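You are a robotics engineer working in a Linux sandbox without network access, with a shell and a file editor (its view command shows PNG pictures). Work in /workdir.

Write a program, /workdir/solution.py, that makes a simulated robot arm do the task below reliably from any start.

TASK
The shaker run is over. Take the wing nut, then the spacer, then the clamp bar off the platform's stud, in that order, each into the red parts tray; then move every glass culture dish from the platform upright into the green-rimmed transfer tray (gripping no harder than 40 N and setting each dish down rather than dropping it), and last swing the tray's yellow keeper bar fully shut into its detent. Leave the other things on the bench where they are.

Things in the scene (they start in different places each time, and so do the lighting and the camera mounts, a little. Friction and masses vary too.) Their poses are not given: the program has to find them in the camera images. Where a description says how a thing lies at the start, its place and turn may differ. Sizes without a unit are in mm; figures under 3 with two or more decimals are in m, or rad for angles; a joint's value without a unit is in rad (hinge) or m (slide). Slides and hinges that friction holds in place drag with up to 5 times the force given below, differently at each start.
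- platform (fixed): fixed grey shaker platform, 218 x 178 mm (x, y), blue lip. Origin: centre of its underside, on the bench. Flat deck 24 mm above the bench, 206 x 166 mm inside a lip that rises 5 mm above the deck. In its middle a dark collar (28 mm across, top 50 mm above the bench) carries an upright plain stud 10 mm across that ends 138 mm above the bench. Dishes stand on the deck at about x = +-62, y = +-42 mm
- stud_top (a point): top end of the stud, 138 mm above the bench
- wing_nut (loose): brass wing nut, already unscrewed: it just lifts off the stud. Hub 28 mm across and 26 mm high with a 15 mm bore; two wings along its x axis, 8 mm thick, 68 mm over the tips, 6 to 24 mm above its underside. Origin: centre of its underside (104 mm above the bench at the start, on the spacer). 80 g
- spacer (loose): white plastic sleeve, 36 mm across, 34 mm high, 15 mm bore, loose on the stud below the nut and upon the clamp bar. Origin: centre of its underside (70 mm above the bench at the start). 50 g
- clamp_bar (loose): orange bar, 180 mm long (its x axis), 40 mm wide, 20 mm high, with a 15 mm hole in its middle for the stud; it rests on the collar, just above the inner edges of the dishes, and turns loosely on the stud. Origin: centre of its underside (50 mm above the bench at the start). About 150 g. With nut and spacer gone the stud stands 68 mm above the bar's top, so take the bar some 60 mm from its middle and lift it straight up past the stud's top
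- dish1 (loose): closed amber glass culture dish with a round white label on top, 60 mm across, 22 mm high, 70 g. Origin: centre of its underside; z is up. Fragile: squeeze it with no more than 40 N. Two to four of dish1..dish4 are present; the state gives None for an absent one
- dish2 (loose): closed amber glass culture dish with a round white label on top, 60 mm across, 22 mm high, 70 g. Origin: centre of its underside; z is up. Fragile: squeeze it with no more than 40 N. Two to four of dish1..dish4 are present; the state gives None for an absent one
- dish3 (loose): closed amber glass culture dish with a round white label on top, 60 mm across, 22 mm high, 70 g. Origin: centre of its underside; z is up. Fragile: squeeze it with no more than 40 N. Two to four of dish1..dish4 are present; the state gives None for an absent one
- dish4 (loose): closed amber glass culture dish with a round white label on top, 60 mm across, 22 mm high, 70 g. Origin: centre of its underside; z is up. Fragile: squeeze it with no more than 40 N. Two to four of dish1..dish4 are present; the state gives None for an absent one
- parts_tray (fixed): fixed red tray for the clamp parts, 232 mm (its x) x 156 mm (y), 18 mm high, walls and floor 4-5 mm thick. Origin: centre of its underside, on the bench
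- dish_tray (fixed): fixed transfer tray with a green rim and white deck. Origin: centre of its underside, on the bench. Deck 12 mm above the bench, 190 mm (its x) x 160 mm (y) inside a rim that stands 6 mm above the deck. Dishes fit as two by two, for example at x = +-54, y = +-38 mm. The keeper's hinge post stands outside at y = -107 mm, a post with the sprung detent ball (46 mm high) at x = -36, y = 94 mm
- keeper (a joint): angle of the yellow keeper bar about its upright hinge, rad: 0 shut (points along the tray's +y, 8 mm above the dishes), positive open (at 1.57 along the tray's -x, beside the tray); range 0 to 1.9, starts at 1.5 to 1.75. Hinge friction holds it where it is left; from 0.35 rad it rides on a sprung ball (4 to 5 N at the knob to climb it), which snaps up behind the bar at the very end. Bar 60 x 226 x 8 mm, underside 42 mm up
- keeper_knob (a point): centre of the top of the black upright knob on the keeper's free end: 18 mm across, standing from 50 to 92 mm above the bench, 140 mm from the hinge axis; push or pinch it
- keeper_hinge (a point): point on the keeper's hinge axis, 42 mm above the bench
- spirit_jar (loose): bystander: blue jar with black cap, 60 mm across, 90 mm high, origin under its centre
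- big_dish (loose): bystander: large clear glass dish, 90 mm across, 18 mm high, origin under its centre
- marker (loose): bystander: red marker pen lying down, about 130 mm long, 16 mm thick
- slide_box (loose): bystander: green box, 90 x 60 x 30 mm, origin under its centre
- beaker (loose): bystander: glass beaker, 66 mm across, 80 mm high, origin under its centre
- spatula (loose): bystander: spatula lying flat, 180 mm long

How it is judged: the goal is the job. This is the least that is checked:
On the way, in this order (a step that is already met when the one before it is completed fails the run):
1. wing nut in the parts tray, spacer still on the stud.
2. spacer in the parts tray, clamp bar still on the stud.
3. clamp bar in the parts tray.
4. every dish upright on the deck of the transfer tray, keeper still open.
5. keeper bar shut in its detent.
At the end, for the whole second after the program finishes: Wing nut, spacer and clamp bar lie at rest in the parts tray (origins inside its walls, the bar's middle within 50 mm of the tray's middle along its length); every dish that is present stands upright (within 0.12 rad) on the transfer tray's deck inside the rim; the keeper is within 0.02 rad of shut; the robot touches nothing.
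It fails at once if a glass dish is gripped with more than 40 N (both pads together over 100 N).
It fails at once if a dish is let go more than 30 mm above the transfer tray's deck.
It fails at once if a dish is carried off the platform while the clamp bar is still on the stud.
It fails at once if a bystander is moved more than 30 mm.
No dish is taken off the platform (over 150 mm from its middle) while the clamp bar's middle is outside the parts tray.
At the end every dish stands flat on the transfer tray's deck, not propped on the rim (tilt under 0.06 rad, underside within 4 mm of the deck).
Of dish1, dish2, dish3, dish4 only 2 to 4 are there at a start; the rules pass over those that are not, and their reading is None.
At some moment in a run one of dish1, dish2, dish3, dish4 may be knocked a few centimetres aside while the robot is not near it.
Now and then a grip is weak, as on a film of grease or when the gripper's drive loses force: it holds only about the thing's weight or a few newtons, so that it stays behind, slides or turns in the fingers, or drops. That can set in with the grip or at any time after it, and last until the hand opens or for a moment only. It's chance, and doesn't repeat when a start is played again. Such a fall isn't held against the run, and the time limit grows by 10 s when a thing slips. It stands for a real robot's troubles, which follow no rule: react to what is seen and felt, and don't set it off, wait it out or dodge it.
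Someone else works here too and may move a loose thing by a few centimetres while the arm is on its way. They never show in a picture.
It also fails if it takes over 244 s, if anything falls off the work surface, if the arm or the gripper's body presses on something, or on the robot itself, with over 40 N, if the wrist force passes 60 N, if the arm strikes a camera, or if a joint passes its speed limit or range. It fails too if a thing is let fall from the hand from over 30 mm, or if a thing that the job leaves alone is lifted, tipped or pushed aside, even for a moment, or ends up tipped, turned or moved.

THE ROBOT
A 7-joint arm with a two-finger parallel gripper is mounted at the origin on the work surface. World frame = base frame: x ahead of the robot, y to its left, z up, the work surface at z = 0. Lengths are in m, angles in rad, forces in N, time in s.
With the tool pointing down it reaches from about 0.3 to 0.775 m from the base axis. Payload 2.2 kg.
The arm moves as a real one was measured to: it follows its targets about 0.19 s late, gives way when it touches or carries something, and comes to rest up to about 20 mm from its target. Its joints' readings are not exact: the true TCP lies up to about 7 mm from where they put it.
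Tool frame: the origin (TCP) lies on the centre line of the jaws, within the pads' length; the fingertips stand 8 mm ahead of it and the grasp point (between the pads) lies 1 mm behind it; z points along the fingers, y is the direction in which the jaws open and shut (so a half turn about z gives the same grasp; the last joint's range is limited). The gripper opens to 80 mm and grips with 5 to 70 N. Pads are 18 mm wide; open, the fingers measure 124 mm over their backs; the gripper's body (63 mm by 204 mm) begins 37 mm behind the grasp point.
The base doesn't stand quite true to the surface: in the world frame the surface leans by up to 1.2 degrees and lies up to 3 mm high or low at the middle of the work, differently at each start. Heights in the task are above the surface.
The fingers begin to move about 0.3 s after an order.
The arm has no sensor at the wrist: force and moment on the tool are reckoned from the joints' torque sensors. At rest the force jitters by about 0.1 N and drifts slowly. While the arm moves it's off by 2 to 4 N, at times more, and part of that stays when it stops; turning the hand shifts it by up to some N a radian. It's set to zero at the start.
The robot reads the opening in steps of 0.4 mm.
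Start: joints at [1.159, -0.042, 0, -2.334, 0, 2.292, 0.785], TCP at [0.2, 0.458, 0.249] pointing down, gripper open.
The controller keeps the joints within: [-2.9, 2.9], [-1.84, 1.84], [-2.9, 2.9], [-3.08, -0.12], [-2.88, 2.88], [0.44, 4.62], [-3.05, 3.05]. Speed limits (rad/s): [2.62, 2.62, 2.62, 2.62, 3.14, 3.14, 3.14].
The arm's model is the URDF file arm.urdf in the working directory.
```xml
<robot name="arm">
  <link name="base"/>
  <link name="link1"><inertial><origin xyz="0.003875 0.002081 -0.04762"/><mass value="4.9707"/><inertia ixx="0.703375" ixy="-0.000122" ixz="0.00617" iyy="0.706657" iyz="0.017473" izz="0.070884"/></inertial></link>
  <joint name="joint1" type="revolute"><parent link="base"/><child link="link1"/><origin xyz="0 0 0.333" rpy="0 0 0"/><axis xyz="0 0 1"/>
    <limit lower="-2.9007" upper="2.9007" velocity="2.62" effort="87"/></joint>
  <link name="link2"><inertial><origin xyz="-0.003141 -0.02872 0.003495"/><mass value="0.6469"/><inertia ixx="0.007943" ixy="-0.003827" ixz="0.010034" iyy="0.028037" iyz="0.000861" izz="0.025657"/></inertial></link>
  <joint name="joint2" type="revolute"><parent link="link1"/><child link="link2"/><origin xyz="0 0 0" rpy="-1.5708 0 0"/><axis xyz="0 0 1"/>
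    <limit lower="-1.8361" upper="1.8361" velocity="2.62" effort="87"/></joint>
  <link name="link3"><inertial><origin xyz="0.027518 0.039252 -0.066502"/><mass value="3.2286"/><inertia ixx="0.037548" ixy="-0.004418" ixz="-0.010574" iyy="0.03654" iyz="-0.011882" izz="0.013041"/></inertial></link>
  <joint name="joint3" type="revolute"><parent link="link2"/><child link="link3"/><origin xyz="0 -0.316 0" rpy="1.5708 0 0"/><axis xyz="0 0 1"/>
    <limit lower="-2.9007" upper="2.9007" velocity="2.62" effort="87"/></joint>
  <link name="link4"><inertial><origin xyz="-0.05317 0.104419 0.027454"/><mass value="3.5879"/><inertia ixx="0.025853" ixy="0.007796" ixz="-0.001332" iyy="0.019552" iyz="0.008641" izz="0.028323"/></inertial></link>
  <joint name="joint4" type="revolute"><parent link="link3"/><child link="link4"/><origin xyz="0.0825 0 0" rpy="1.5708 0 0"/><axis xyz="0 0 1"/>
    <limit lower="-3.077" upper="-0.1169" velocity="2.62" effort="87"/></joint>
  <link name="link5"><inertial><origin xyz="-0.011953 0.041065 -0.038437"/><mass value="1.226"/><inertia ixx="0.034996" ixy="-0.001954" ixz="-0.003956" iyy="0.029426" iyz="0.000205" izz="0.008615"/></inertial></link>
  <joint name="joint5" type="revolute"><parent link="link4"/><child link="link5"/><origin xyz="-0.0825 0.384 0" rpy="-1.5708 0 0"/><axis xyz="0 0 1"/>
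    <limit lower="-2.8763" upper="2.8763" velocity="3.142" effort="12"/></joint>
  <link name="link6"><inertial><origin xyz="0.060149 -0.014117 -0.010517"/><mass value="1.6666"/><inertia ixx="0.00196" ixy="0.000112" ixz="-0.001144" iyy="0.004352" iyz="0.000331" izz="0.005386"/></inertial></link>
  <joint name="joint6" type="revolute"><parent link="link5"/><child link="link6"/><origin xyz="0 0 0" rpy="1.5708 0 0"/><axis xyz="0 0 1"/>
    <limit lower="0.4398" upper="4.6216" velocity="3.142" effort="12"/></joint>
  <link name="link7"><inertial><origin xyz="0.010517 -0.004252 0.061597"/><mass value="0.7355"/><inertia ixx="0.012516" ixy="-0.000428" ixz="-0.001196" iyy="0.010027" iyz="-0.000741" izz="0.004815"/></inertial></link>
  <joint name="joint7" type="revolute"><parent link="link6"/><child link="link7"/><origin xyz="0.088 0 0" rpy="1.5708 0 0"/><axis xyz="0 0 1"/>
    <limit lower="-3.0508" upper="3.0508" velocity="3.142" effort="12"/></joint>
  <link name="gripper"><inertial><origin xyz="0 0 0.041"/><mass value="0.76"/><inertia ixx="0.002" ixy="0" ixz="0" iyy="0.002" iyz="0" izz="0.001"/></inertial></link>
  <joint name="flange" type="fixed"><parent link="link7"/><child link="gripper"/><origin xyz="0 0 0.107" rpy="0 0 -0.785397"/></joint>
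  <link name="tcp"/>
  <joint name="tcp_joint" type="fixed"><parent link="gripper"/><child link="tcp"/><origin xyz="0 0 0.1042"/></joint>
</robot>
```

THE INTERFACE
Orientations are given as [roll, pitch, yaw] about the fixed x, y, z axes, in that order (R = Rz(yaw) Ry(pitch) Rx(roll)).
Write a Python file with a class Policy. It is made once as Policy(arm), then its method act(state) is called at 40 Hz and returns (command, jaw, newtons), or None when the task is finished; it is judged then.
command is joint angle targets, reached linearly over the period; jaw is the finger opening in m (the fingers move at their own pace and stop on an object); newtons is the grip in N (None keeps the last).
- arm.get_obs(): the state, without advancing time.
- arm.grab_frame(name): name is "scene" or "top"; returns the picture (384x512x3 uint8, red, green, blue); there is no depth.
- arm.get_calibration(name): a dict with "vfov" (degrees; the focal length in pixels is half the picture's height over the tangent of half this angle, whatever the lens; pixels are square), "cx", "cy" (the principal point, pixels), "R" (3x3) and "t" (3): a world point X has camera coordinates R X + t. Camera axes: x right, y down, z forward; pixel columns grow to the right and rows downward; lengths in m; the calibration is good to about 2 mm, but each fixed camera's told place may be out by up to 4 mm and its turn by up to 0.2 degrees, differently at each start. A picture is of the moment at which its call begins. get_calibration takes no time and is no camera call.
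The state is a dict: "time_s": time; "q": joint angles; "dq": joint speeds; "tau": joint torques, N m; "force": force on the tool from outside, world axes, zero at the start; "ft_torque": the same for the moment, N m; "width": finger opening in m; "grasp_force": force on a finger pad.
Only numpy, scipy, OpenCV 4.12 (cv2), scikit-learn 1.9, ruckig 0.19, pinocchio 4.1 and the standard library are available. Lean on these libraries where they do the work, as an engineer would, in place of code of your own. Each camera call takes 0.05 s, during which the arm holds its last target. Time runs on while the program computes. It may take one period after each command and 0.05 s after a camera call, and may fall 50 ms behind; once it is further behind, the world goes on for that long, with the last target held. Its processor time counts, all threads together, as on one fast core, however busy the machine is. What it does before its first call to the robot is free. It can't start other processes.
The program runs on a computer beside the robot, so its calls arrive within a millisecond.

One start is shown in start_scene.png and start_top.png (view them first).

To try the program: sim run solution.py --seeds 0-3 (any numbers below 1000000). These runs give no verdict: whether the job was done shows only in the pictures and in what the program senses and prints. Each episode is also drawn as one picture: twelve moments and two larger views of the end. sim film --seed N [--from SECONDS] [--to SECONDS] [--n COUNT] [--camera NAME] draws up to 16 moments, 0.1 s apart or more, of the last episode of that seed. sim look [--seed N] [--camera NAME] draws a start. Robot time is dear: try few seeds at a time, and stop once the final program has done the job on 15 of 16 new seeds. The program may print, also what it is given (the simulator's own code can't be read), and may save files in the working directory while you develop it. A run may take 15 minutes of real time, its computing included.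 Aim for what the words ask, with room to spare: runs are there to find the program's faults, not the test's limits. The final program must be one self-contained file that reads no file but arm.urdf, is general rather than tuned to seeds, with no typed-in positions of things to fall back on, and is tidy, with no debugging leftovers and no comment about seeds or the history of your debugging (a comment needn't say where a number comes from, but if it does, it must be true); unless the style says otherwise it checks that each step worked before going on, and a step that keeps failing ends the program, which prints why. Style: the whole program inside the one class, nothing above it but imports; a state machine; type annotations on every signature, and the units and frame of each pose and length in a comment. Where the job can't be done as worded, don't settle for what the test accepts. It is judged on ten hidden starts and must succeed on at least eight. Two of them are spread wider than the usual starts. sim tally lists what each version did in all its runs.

View /workdir/start_scene.png

View /workdir/start_top.png

```bash
cd /workdir; ls -la; sim --help; sim run --help; sim look --help; sim film --help; nproc; python -c "import sys;print(sys.version)"
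```

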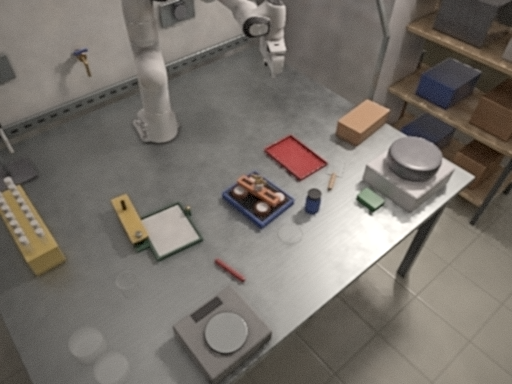

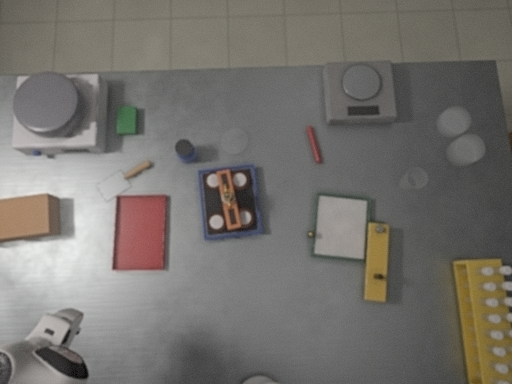

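```text
total 540
drwxr-xr-x  3 agent agent   4096 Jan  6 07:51 .
drwxr-xr-x 23 root  root    4096 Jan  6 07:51 ..
-rw-r--r--  1 agent agent   3568 Jan  1  1970 arm.urdf
drwxr-xr-x  2 agent agent   4096 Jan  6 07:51 pics
-rw-r--r--  1 agent agent 278343 Jan  1  1970 start_scene.png
-rw-r--r--  1 agent agent 254105 Jan  1  1970 start_top.png
usage: sim [-h] {run,look,film,tally} ...

positional arguments:
  {run,look,film,tally}

options:
  -h, --help            show this help message and exit
usage: sim run [-h] [--seeds SEEDS] [--film] program

positional arguments:
  program

options:
  -h, --help     show this help message and exit
  --seeds SEEDS
  --film
usage: sim look [-h] [--seed SEED] [--camera CAMERA]

options:
  -h, --help       show this help message and exit
  --seed SEED
  --camera CAMERA
usage: sim film [-h] [--seed SEED] [--from START] [--to STOP] [--n N]
                [--camera CAMERA]

options:
  -h, --help       show this help message and exit
  --seed SEED
  --from START
  --to STOP
  --n N
  --camera CAMERA
4
3.13.15 (main, Aug  5 2026, 12:25:43) [GCC 15.3.0]
```

```bash
cd /workdir; ls pics; mkdir -p data; cat > probe.py <<'E'
import numpy as np, pickle, time, os, glob
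class Policy:
    def __init__(s, arm):
        s.arm=arm
    def act(s, st):
        a=s.arm
        d={'st':st}
        for c in ('top','scene'):
            d[c]=[a.grab_frame(c) for _ in range(4)]
            d[c+'_cal']=a.get_calibration(c)
        n=len(glob.glob('data/p*.pkl'))
        pickle.dump(d,open('data/p%03d.pkl'%n,'wb'))
        print(n,st,d['top_cal'],d['scene_cal'], os.getcwd())
        return None
E
time sim run probe.py --seeds 0-1; ls data pics
```

```bash
cd /workdir; time sim look --seed 2; sim look --seed 2 --camera top; ls -la pics; sim tally; python -c "import matplotlib" ; python -c "import pinocchio, ruckig, cv2; print('ok')"
```

```text
seed 0: ran (1.7 s)
  peaks (forces smoothed over 0.04 s; joint_speed as a share of its limit): {'wrist_N': 0.03, 'joint_speed': 0.0}
  printed:
    0 {'time_s': 0.0, 'q': array([ 1.15889862e+00, -3.45231461e-02,  1.03108676e-04, -2.33390866e+00,
           -1.49893041e-07,  2.29228311e+00,  7.85402723e-01]), 'dq': array([-0.00184742, -0.00122172, -0.00156664, -0.00025884,  0.00063128,
            0.00258745,  0.00050879]), 'tau': array([-1.32209309e-01, -2.81095414e+01, -1.62648610e-01,  2.12025074e+01,
            4.61701813e-01,  2.45915141e+00,  2.93425441e-03]), 'force': array([0., 0., 0.]), 'ft_torque': array([-0.00225581, -0.00145914, -0.0033931 ]), 'grasp_force': 0.0, 'width': 0.080364} {'vfov': 48.80494487641225, 'cx': 257.3017239290034, 'cy': 183.82284497579803, 'R': array([[-0.02117877, -0.99968811, -0.01323394],
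           [-0.97335525,  0.02364024, -0.22808048],
           [ 0.2283222 ,  0.00805086, -0.97355234]]), 't': array([-0.00850406,  0.63649335,  1.1998987 ])} {'vfov': 49.96122737930372, 'cx': 247.8229092085689, 'cy': 198.45843298031375, 'R': array([[ 0.63931382,  0.76888153,  0.0099516 ],
           [ 0.58796754, -0.48046411, -0.65072914],
           [-0.49555223,  0.42187135, -0.75924473]]), 't': array([-0.38970228, -0.29980803,  1.86846983])} /workdir
seed 1: ran (1.7 s)
  peaks (forces smoothed over 0.04 s; joint_speed as a share of its limit): {'wrist_N': 0.07, 'joint_speed': 0.0}
  printed:
    1 {'time_s': 0.0, 'q': array([ 1.15890029e+00, -3.44816944e-02,  1.00258400e-04, -2.33390535e+00,
            2.88567755e-08,  2.29229475e+00,  7.85399294e-01]), 'dq': array([-0.00158199,  0.00052942,  0.00208613,  0.00270387,  0.00195983,
            0.00126483,  0.00040532]), 'tau': array([-4.20891368e-01, -2.77167135e+01, -4.53009100e-01,  2.14012284e+01,
            4.76620411e-01,  2.49309637e+00,  2.44168743e-03]), 'force': array([0., 0., 0.]), 'ft_torque': array([ 0.00334834, -0.00766086,  0.00226654]), 'grasp_force': 0.0, 'width': 0.080364} {'vfov': 48.80494487641225, 'cx': 257.3017239290034, 'cy': 183.82284497579803, 'R': array([[-0.03706927, -0.99928864, -0.00693486],
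           [-0.97498309,  0.03768788, -0.21906071],
           [ 0.21916624, -0.00135905, -0.97568659]]), 't': array([0.01502461, 0.63655776, 1.2281024 ])} {'vfov': 49.96122737930372, 'cx': 247.8229092085689, 'cy': 198.45843298031375, 'R': array([[ 0.65325339,  0.75711938, -0.00550022],
           [ 0.55756591, -0.4859651 , -0.67302168],
           [-0.51223067,  0.43658696, -0.7396023 ]]), 't': array([-0.40580314, -0.27949741,  1.85776006])} /workdir
2 run
data:
p000.pkl
p001.pkl

pics:

real	0m5.431s
user	0m0.023s
sys	0m0.007s
```

```text
picture: /workdir/pics/look_1.png
picture: /workdir/pics/look_2.png
total 536
drwxr-xr-x 2 agent agent   4096 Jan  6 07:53 .
drwxr-xr-x 4 agent agent   4096 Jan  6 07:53 ..
-rw-r--r-- 1 agent agent 277132 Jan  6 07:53 look_1.png
-rw-r--r-- 1 agent agent 258245 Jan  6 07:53 look_2.png
version 1, probe.py: 2 runs, on seeds 0-1; peak wrist force 0 N, highest fall 0 mm, largest shift of a thing to be left alone 0 mm
The program as it stands hasn't run.
ok

real	0m2.558s
user	0m0.031s
sys	0m0.004s
Traceback (most recent call last):
  File "<string>", line 1, in <module>
    import matplotlib
ModuleNotFoundError: No module named 'matplotlib'
```

```bash
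cd /workdir; sed -i 's/print(n,st.*/print(n)/' probe.py; sim run probe.py --seeds 2-23 | grep -v peaks | tr '\n' ' '; cat > view.py <<'E'
import pickle,cv2,numpy as np,sys
D=[pickle.load(open('data/p%03d.pkl'%i,'rb')) for i in range(24)]
for k in range(2):
    ims=[np.mean(d['top'],0).astype(np.uint8) for d in D[k*12:k*12+12]]
    cv2.imwrite('m%d.png'%k,np.vstack([np.hstack(ims[i*4:i*4+4]) for i in range(3)])[...,::-1])
ims=[np.mean(d['scene'],0).astype(np.uint8) for d in D[:12]]
cv2.imwrite('m2.png',np.vstack([np.hstack(ims[i*4:i*4+4]) for i in range(3)])[...,::-1])
for d in D[:8]:
  for c in ('top','scene'):
    k=d[c+'_cal']; print(c,-k['R'].T@k['t'],k['vfov'],k['cx'],k['cy'],np.std(d[c],0,ddof=1).mean())
E
python view.py
```

View /workdir/m0.png

View /workdir/m1.png

View /workdir/m2.png

```text
seed 2: ran (1.7 s)   printed:     2 seed 3: ran (1.7 s)   printed:     3 seed 4: ran (1.7 s)   printed:     4 seed 5: ran (1.7 s)   printed:     5 seed 6: ran (1.7 s)   printed:     6 seed 7: ran (1.7 s)   printed:     7 seed 8: ran (1.7 s)   printed:     9 seed 9: ran (1.7 s)   printed:     8 seed 10: ran (1.7 s)   printed:     10 seed 11: ran (1.7 s)   printed:     11 seed 12: ran (1.7 s)   printed:     12 seed 13: ran (1.7 s)   printed:     13 seed 14: ran (1.7 s)   printed:     14 seed 15: ran (1.7 s)   printed:     16 seed 16: ran (1.7 s)   printed:     15 seed 17: ran (1.7 s)   printed:     17 seed 18: ran (1.7 s)   printed:     18 seed 19: ran (1.7 s)   printed:     19 seed 20: ran (1.7 s)   printed:     20 seed 21: ran (1.7 s)   printed:     21 seed 22: ran (1.7 s)   printed:     22 seed 23: ran (1.7 s)   printed:     23 22 run top [ 0.34539052 -0.03320848  1.31322335] 48.80494487641225 257.3017239290034 183.82284497579803 2.0537215466308347
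scene [ 1.35134383 -0.632666    1.22741021] 49.96122737930372 247.8229092085689 198.45843298031375 2.334798640283379
top [ 0.35203142 -0.00730754  1.33779203] 48.80494487641225 257.3017239290034 183.82284497579803 2.0436499028212474
scene [ 1.37253219 -0.63965838  1.18366379] 49.96122737930372 247.8229092085689 198.45843298031375 2.183528955577068
top [ 0.33488037 -0.00939328  1.33488981] 48.80494487641225 257.3017239290034 183.82284497579803 2.0707391470086915
scene [ 1.36657228 -0.6312982   1.21311736] 49.96122737930372 247.8229092085689 198.45843298031375 2.072083151742109
top [ 0.3263663  -0.0154618   1.32970193] 48.80494487641225 257.3017239290034 183.82284497579803 2.211914480747219
scene [ 1.34510889 -0.63736348  1.22938083] 49.96122737930372 247.8229092085689 198.45843298031375 1.9046003729561225
top [ 0.34631116 -0.0168529   1.34388037] 48.80494487641225 257.3017239290034 183.82284497579803 2.1201088447121625
scene [ 1.3815173  -0.60032612  1.21487915] 49.96122737930372 247.8229092085689 198.45843298031375 2.1833895578779683
top [ 0.33930953 -0.01903428  1.323903  ] 48.80494487641225 257.3017239290034 183.82284497579803 2.1972634044855877
scene [ 1.35673299 -0.65327265  1.20652928] 49.96122737930372 247.8229092085689 198.45843298031375 2.3926639552577607
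top [ 0.38580833 -0.0273952   1.3314396 ] 48.80494487641225 257.3017239290034 183.82284497579803 2.174361518825346
scene [ 1.36948831 -0.63068947  1.21439813] 49.96122737930372 247.8229092085689 198.45843298031375 2.1543074771746102
top [ 0.31487398 -0.03851423  1.31508305] 48.80494487641225 257.3017239290034 183.82284497579803 2.2046308980642895
scene [ 1.33450633 -0.65717518  1.19185379] 49.96122737930372 247.8229092085689 198.45843298031375 2.0240989721469944
```

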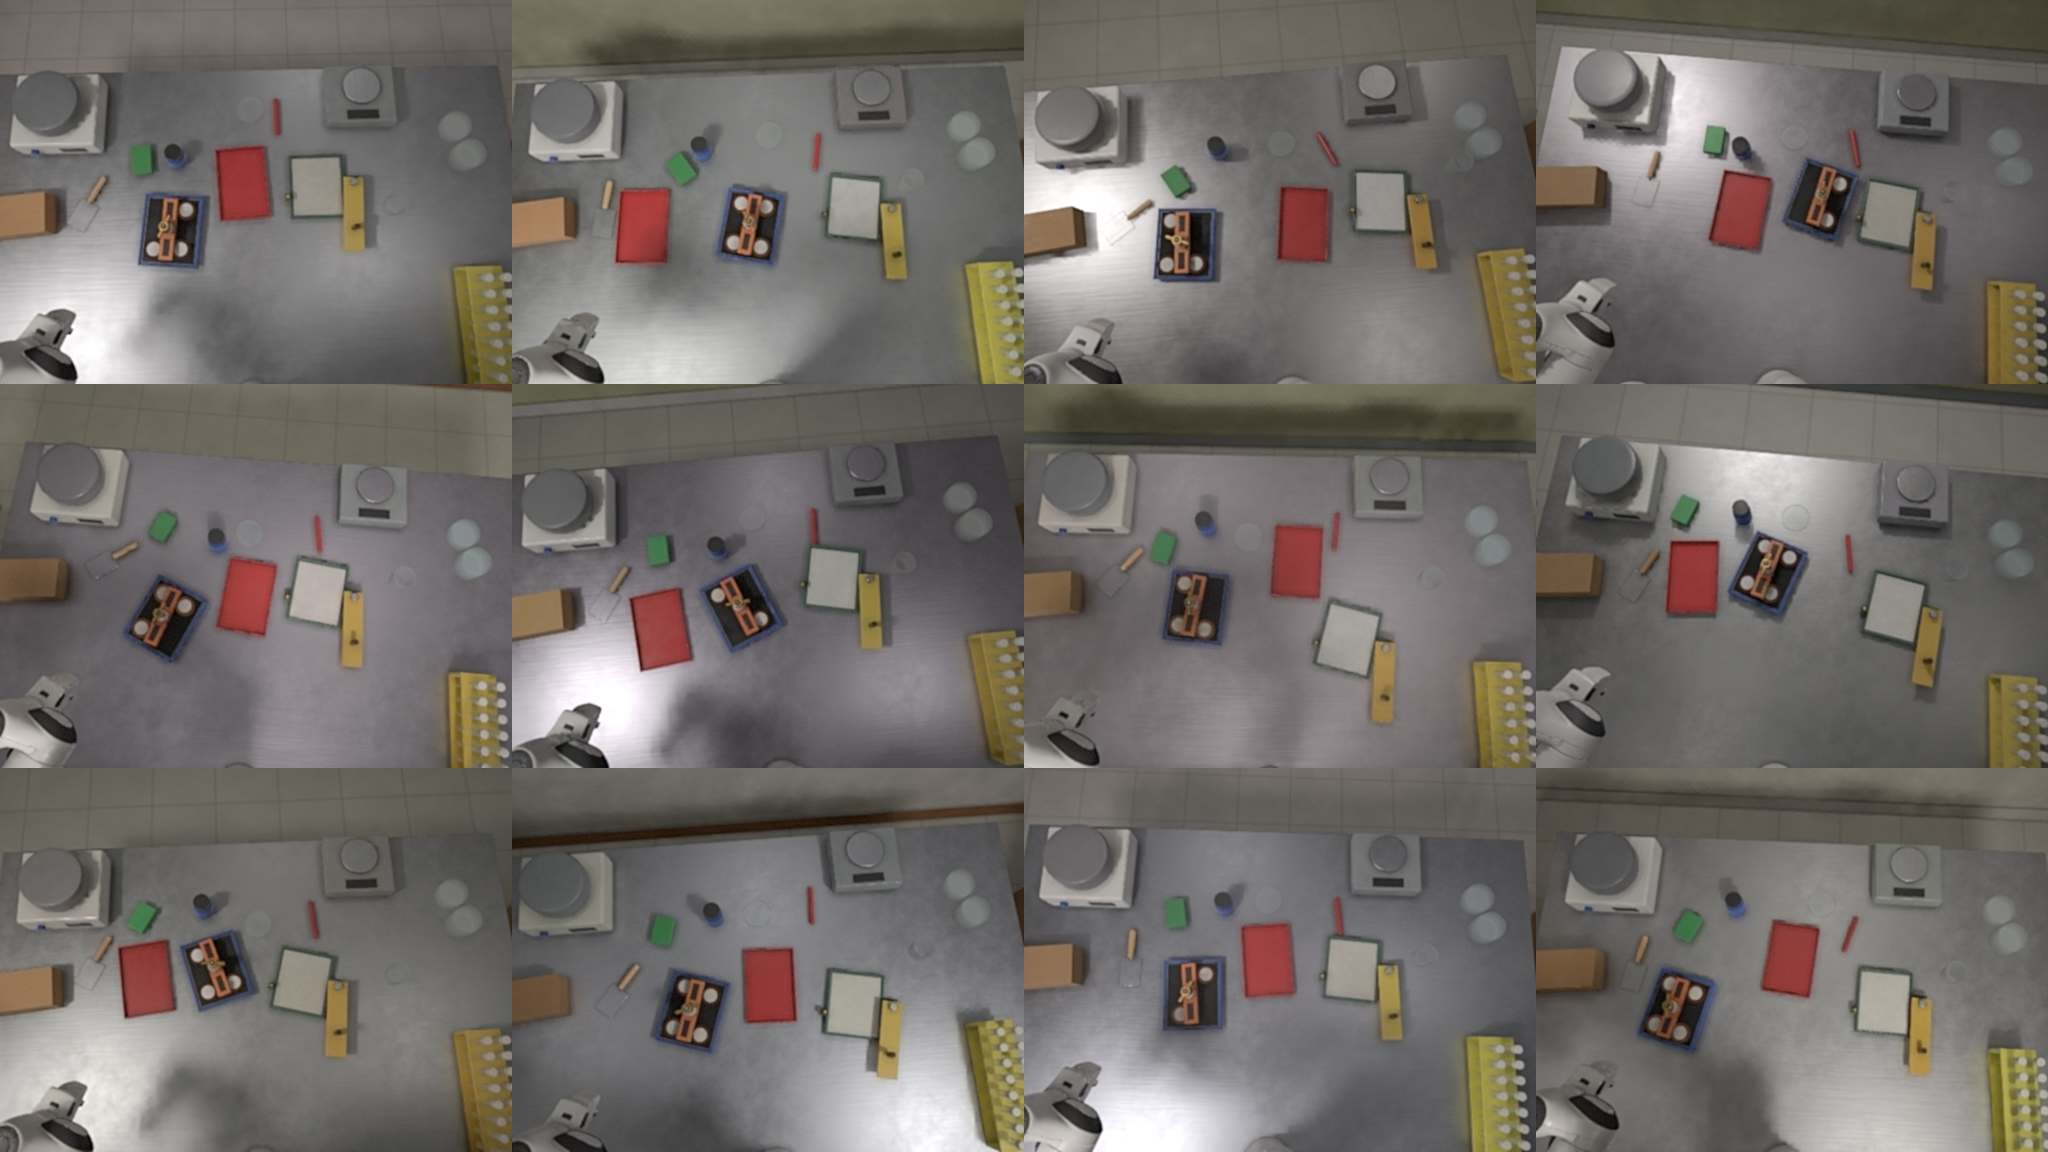

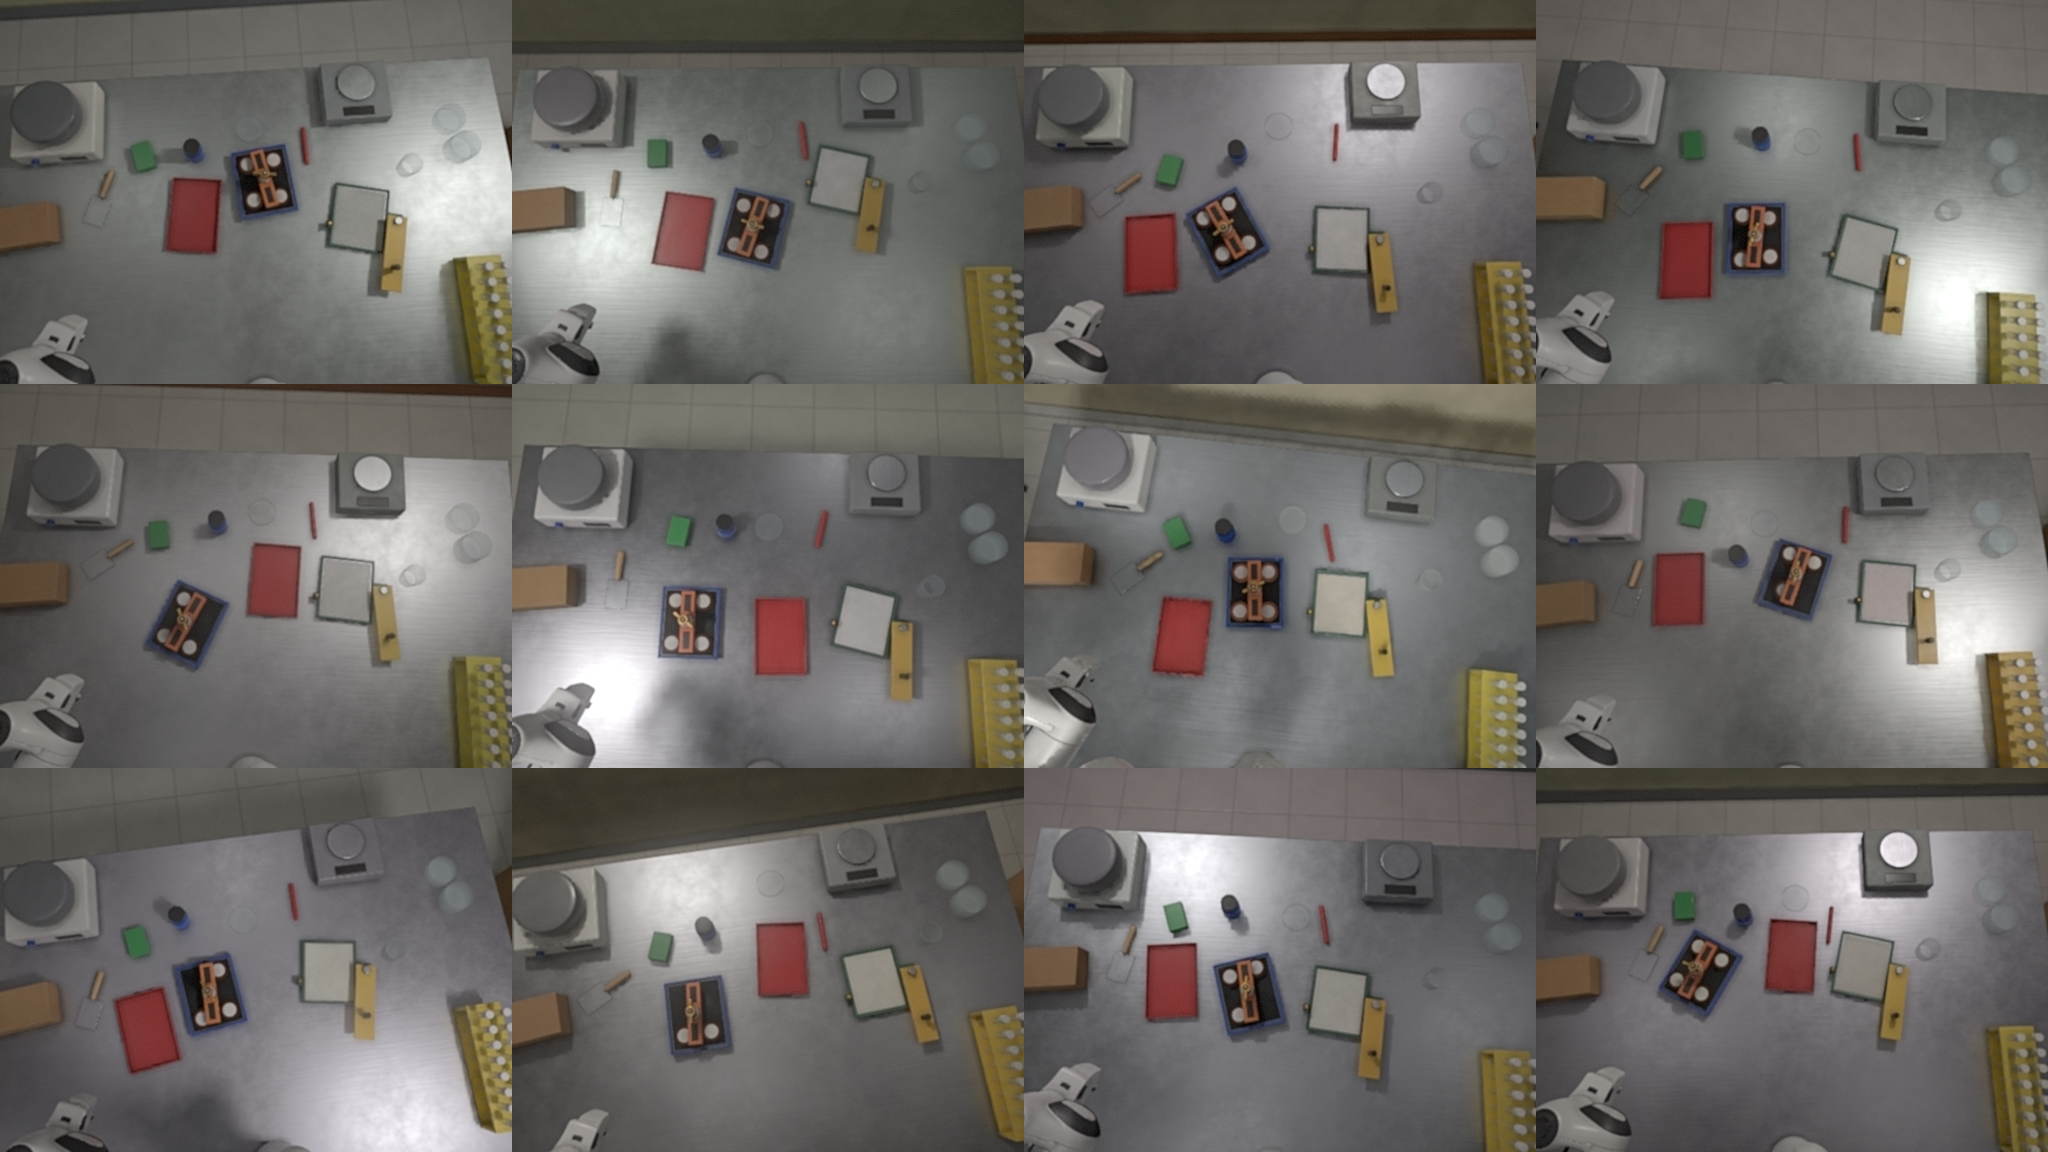

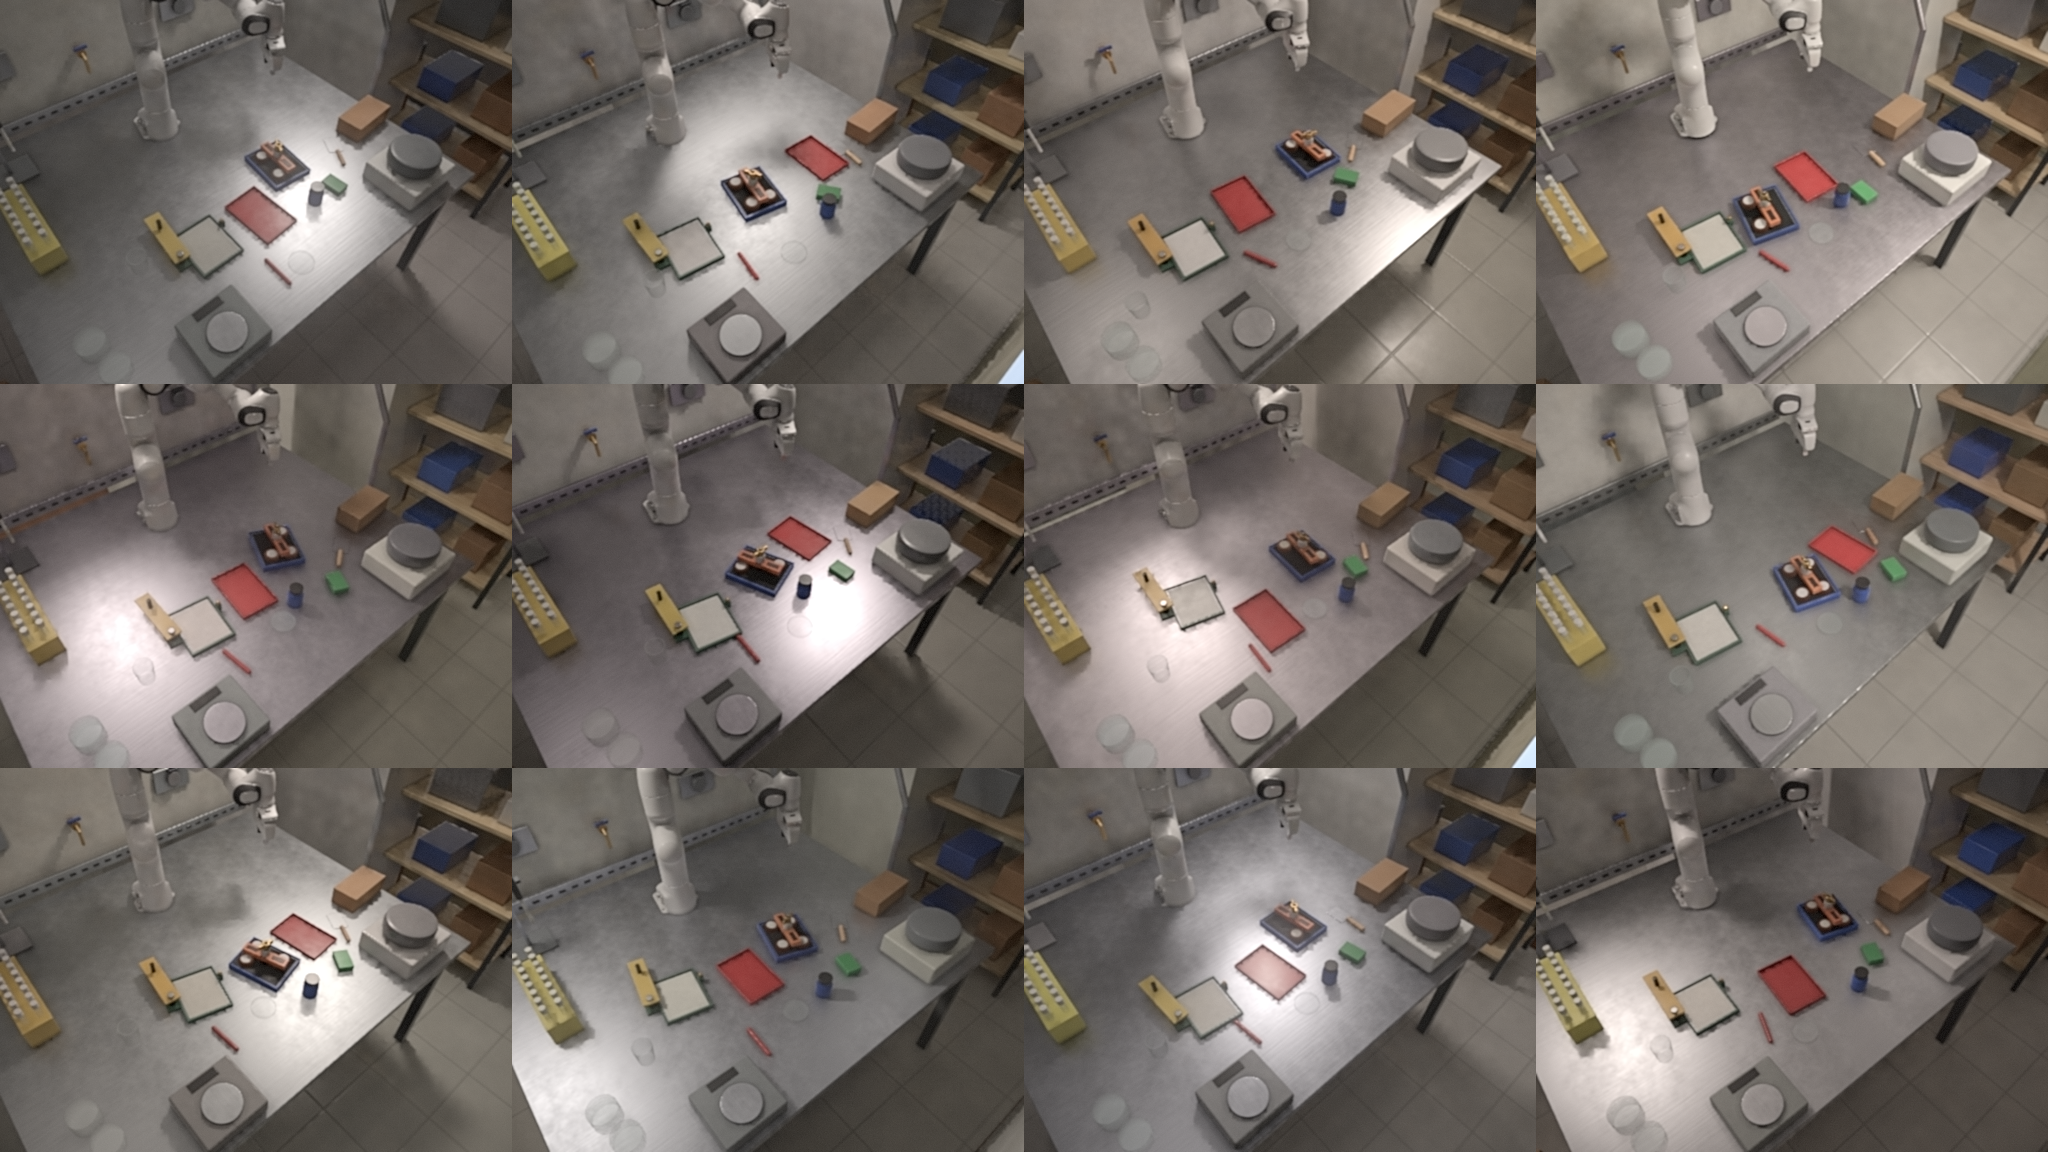

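```bash
cd /workdir; cat > vu.py <<'E'
import pickle,cv2,numpy as np,sys
def load(i): return pickle.load(open('data/p%03d.pkl'%i,'rb'))
def proj(k,P):
    f=192/np.tan(np.radians(k['vfov'])/2)
    c=P@k['R'].T+k['t']
    return np.stack([f*c[...,0]/c[...,2]+k['cx'],f*c[...,1]/c[...,2]+k['cy']],-1)
def rect(im,k,cx,cy,z,hx,hy,res):
    xs=cx+np.arange(hx,-hx,-res); ys=cy+np.arange(hy,-hy,-res)
    X,Y=np.meshgrid(xs,ys,indexing='ij')
    uv=proj(k,np.stack([X,Y,X*0+z],-1)).astype(np.float32)
    return cv2.remap(im,uv[...,0],uv[...,1],cv2.INTER_CUBIC)
def avg(d,c): return np.mean(d[c],0).astype(np.uint8)
E
python - <<'E'
from vu import *
rows=[]
for i in (1,10):
    d=load(i)
    for c in ('top','scene'):
        rows.append(rect(avg(d,c),d[c+'_cal'],0.53,0,0.02,0.2,0.55,0.0006))
cv2.imwrite('a.png',np.vstack(rows[:2])[...,::-1])
cv2.imwrite('b.png',np.vstack(rows[2:])[...,::-1])
E
```

View /workdir/a.png

View /workdir/b.png

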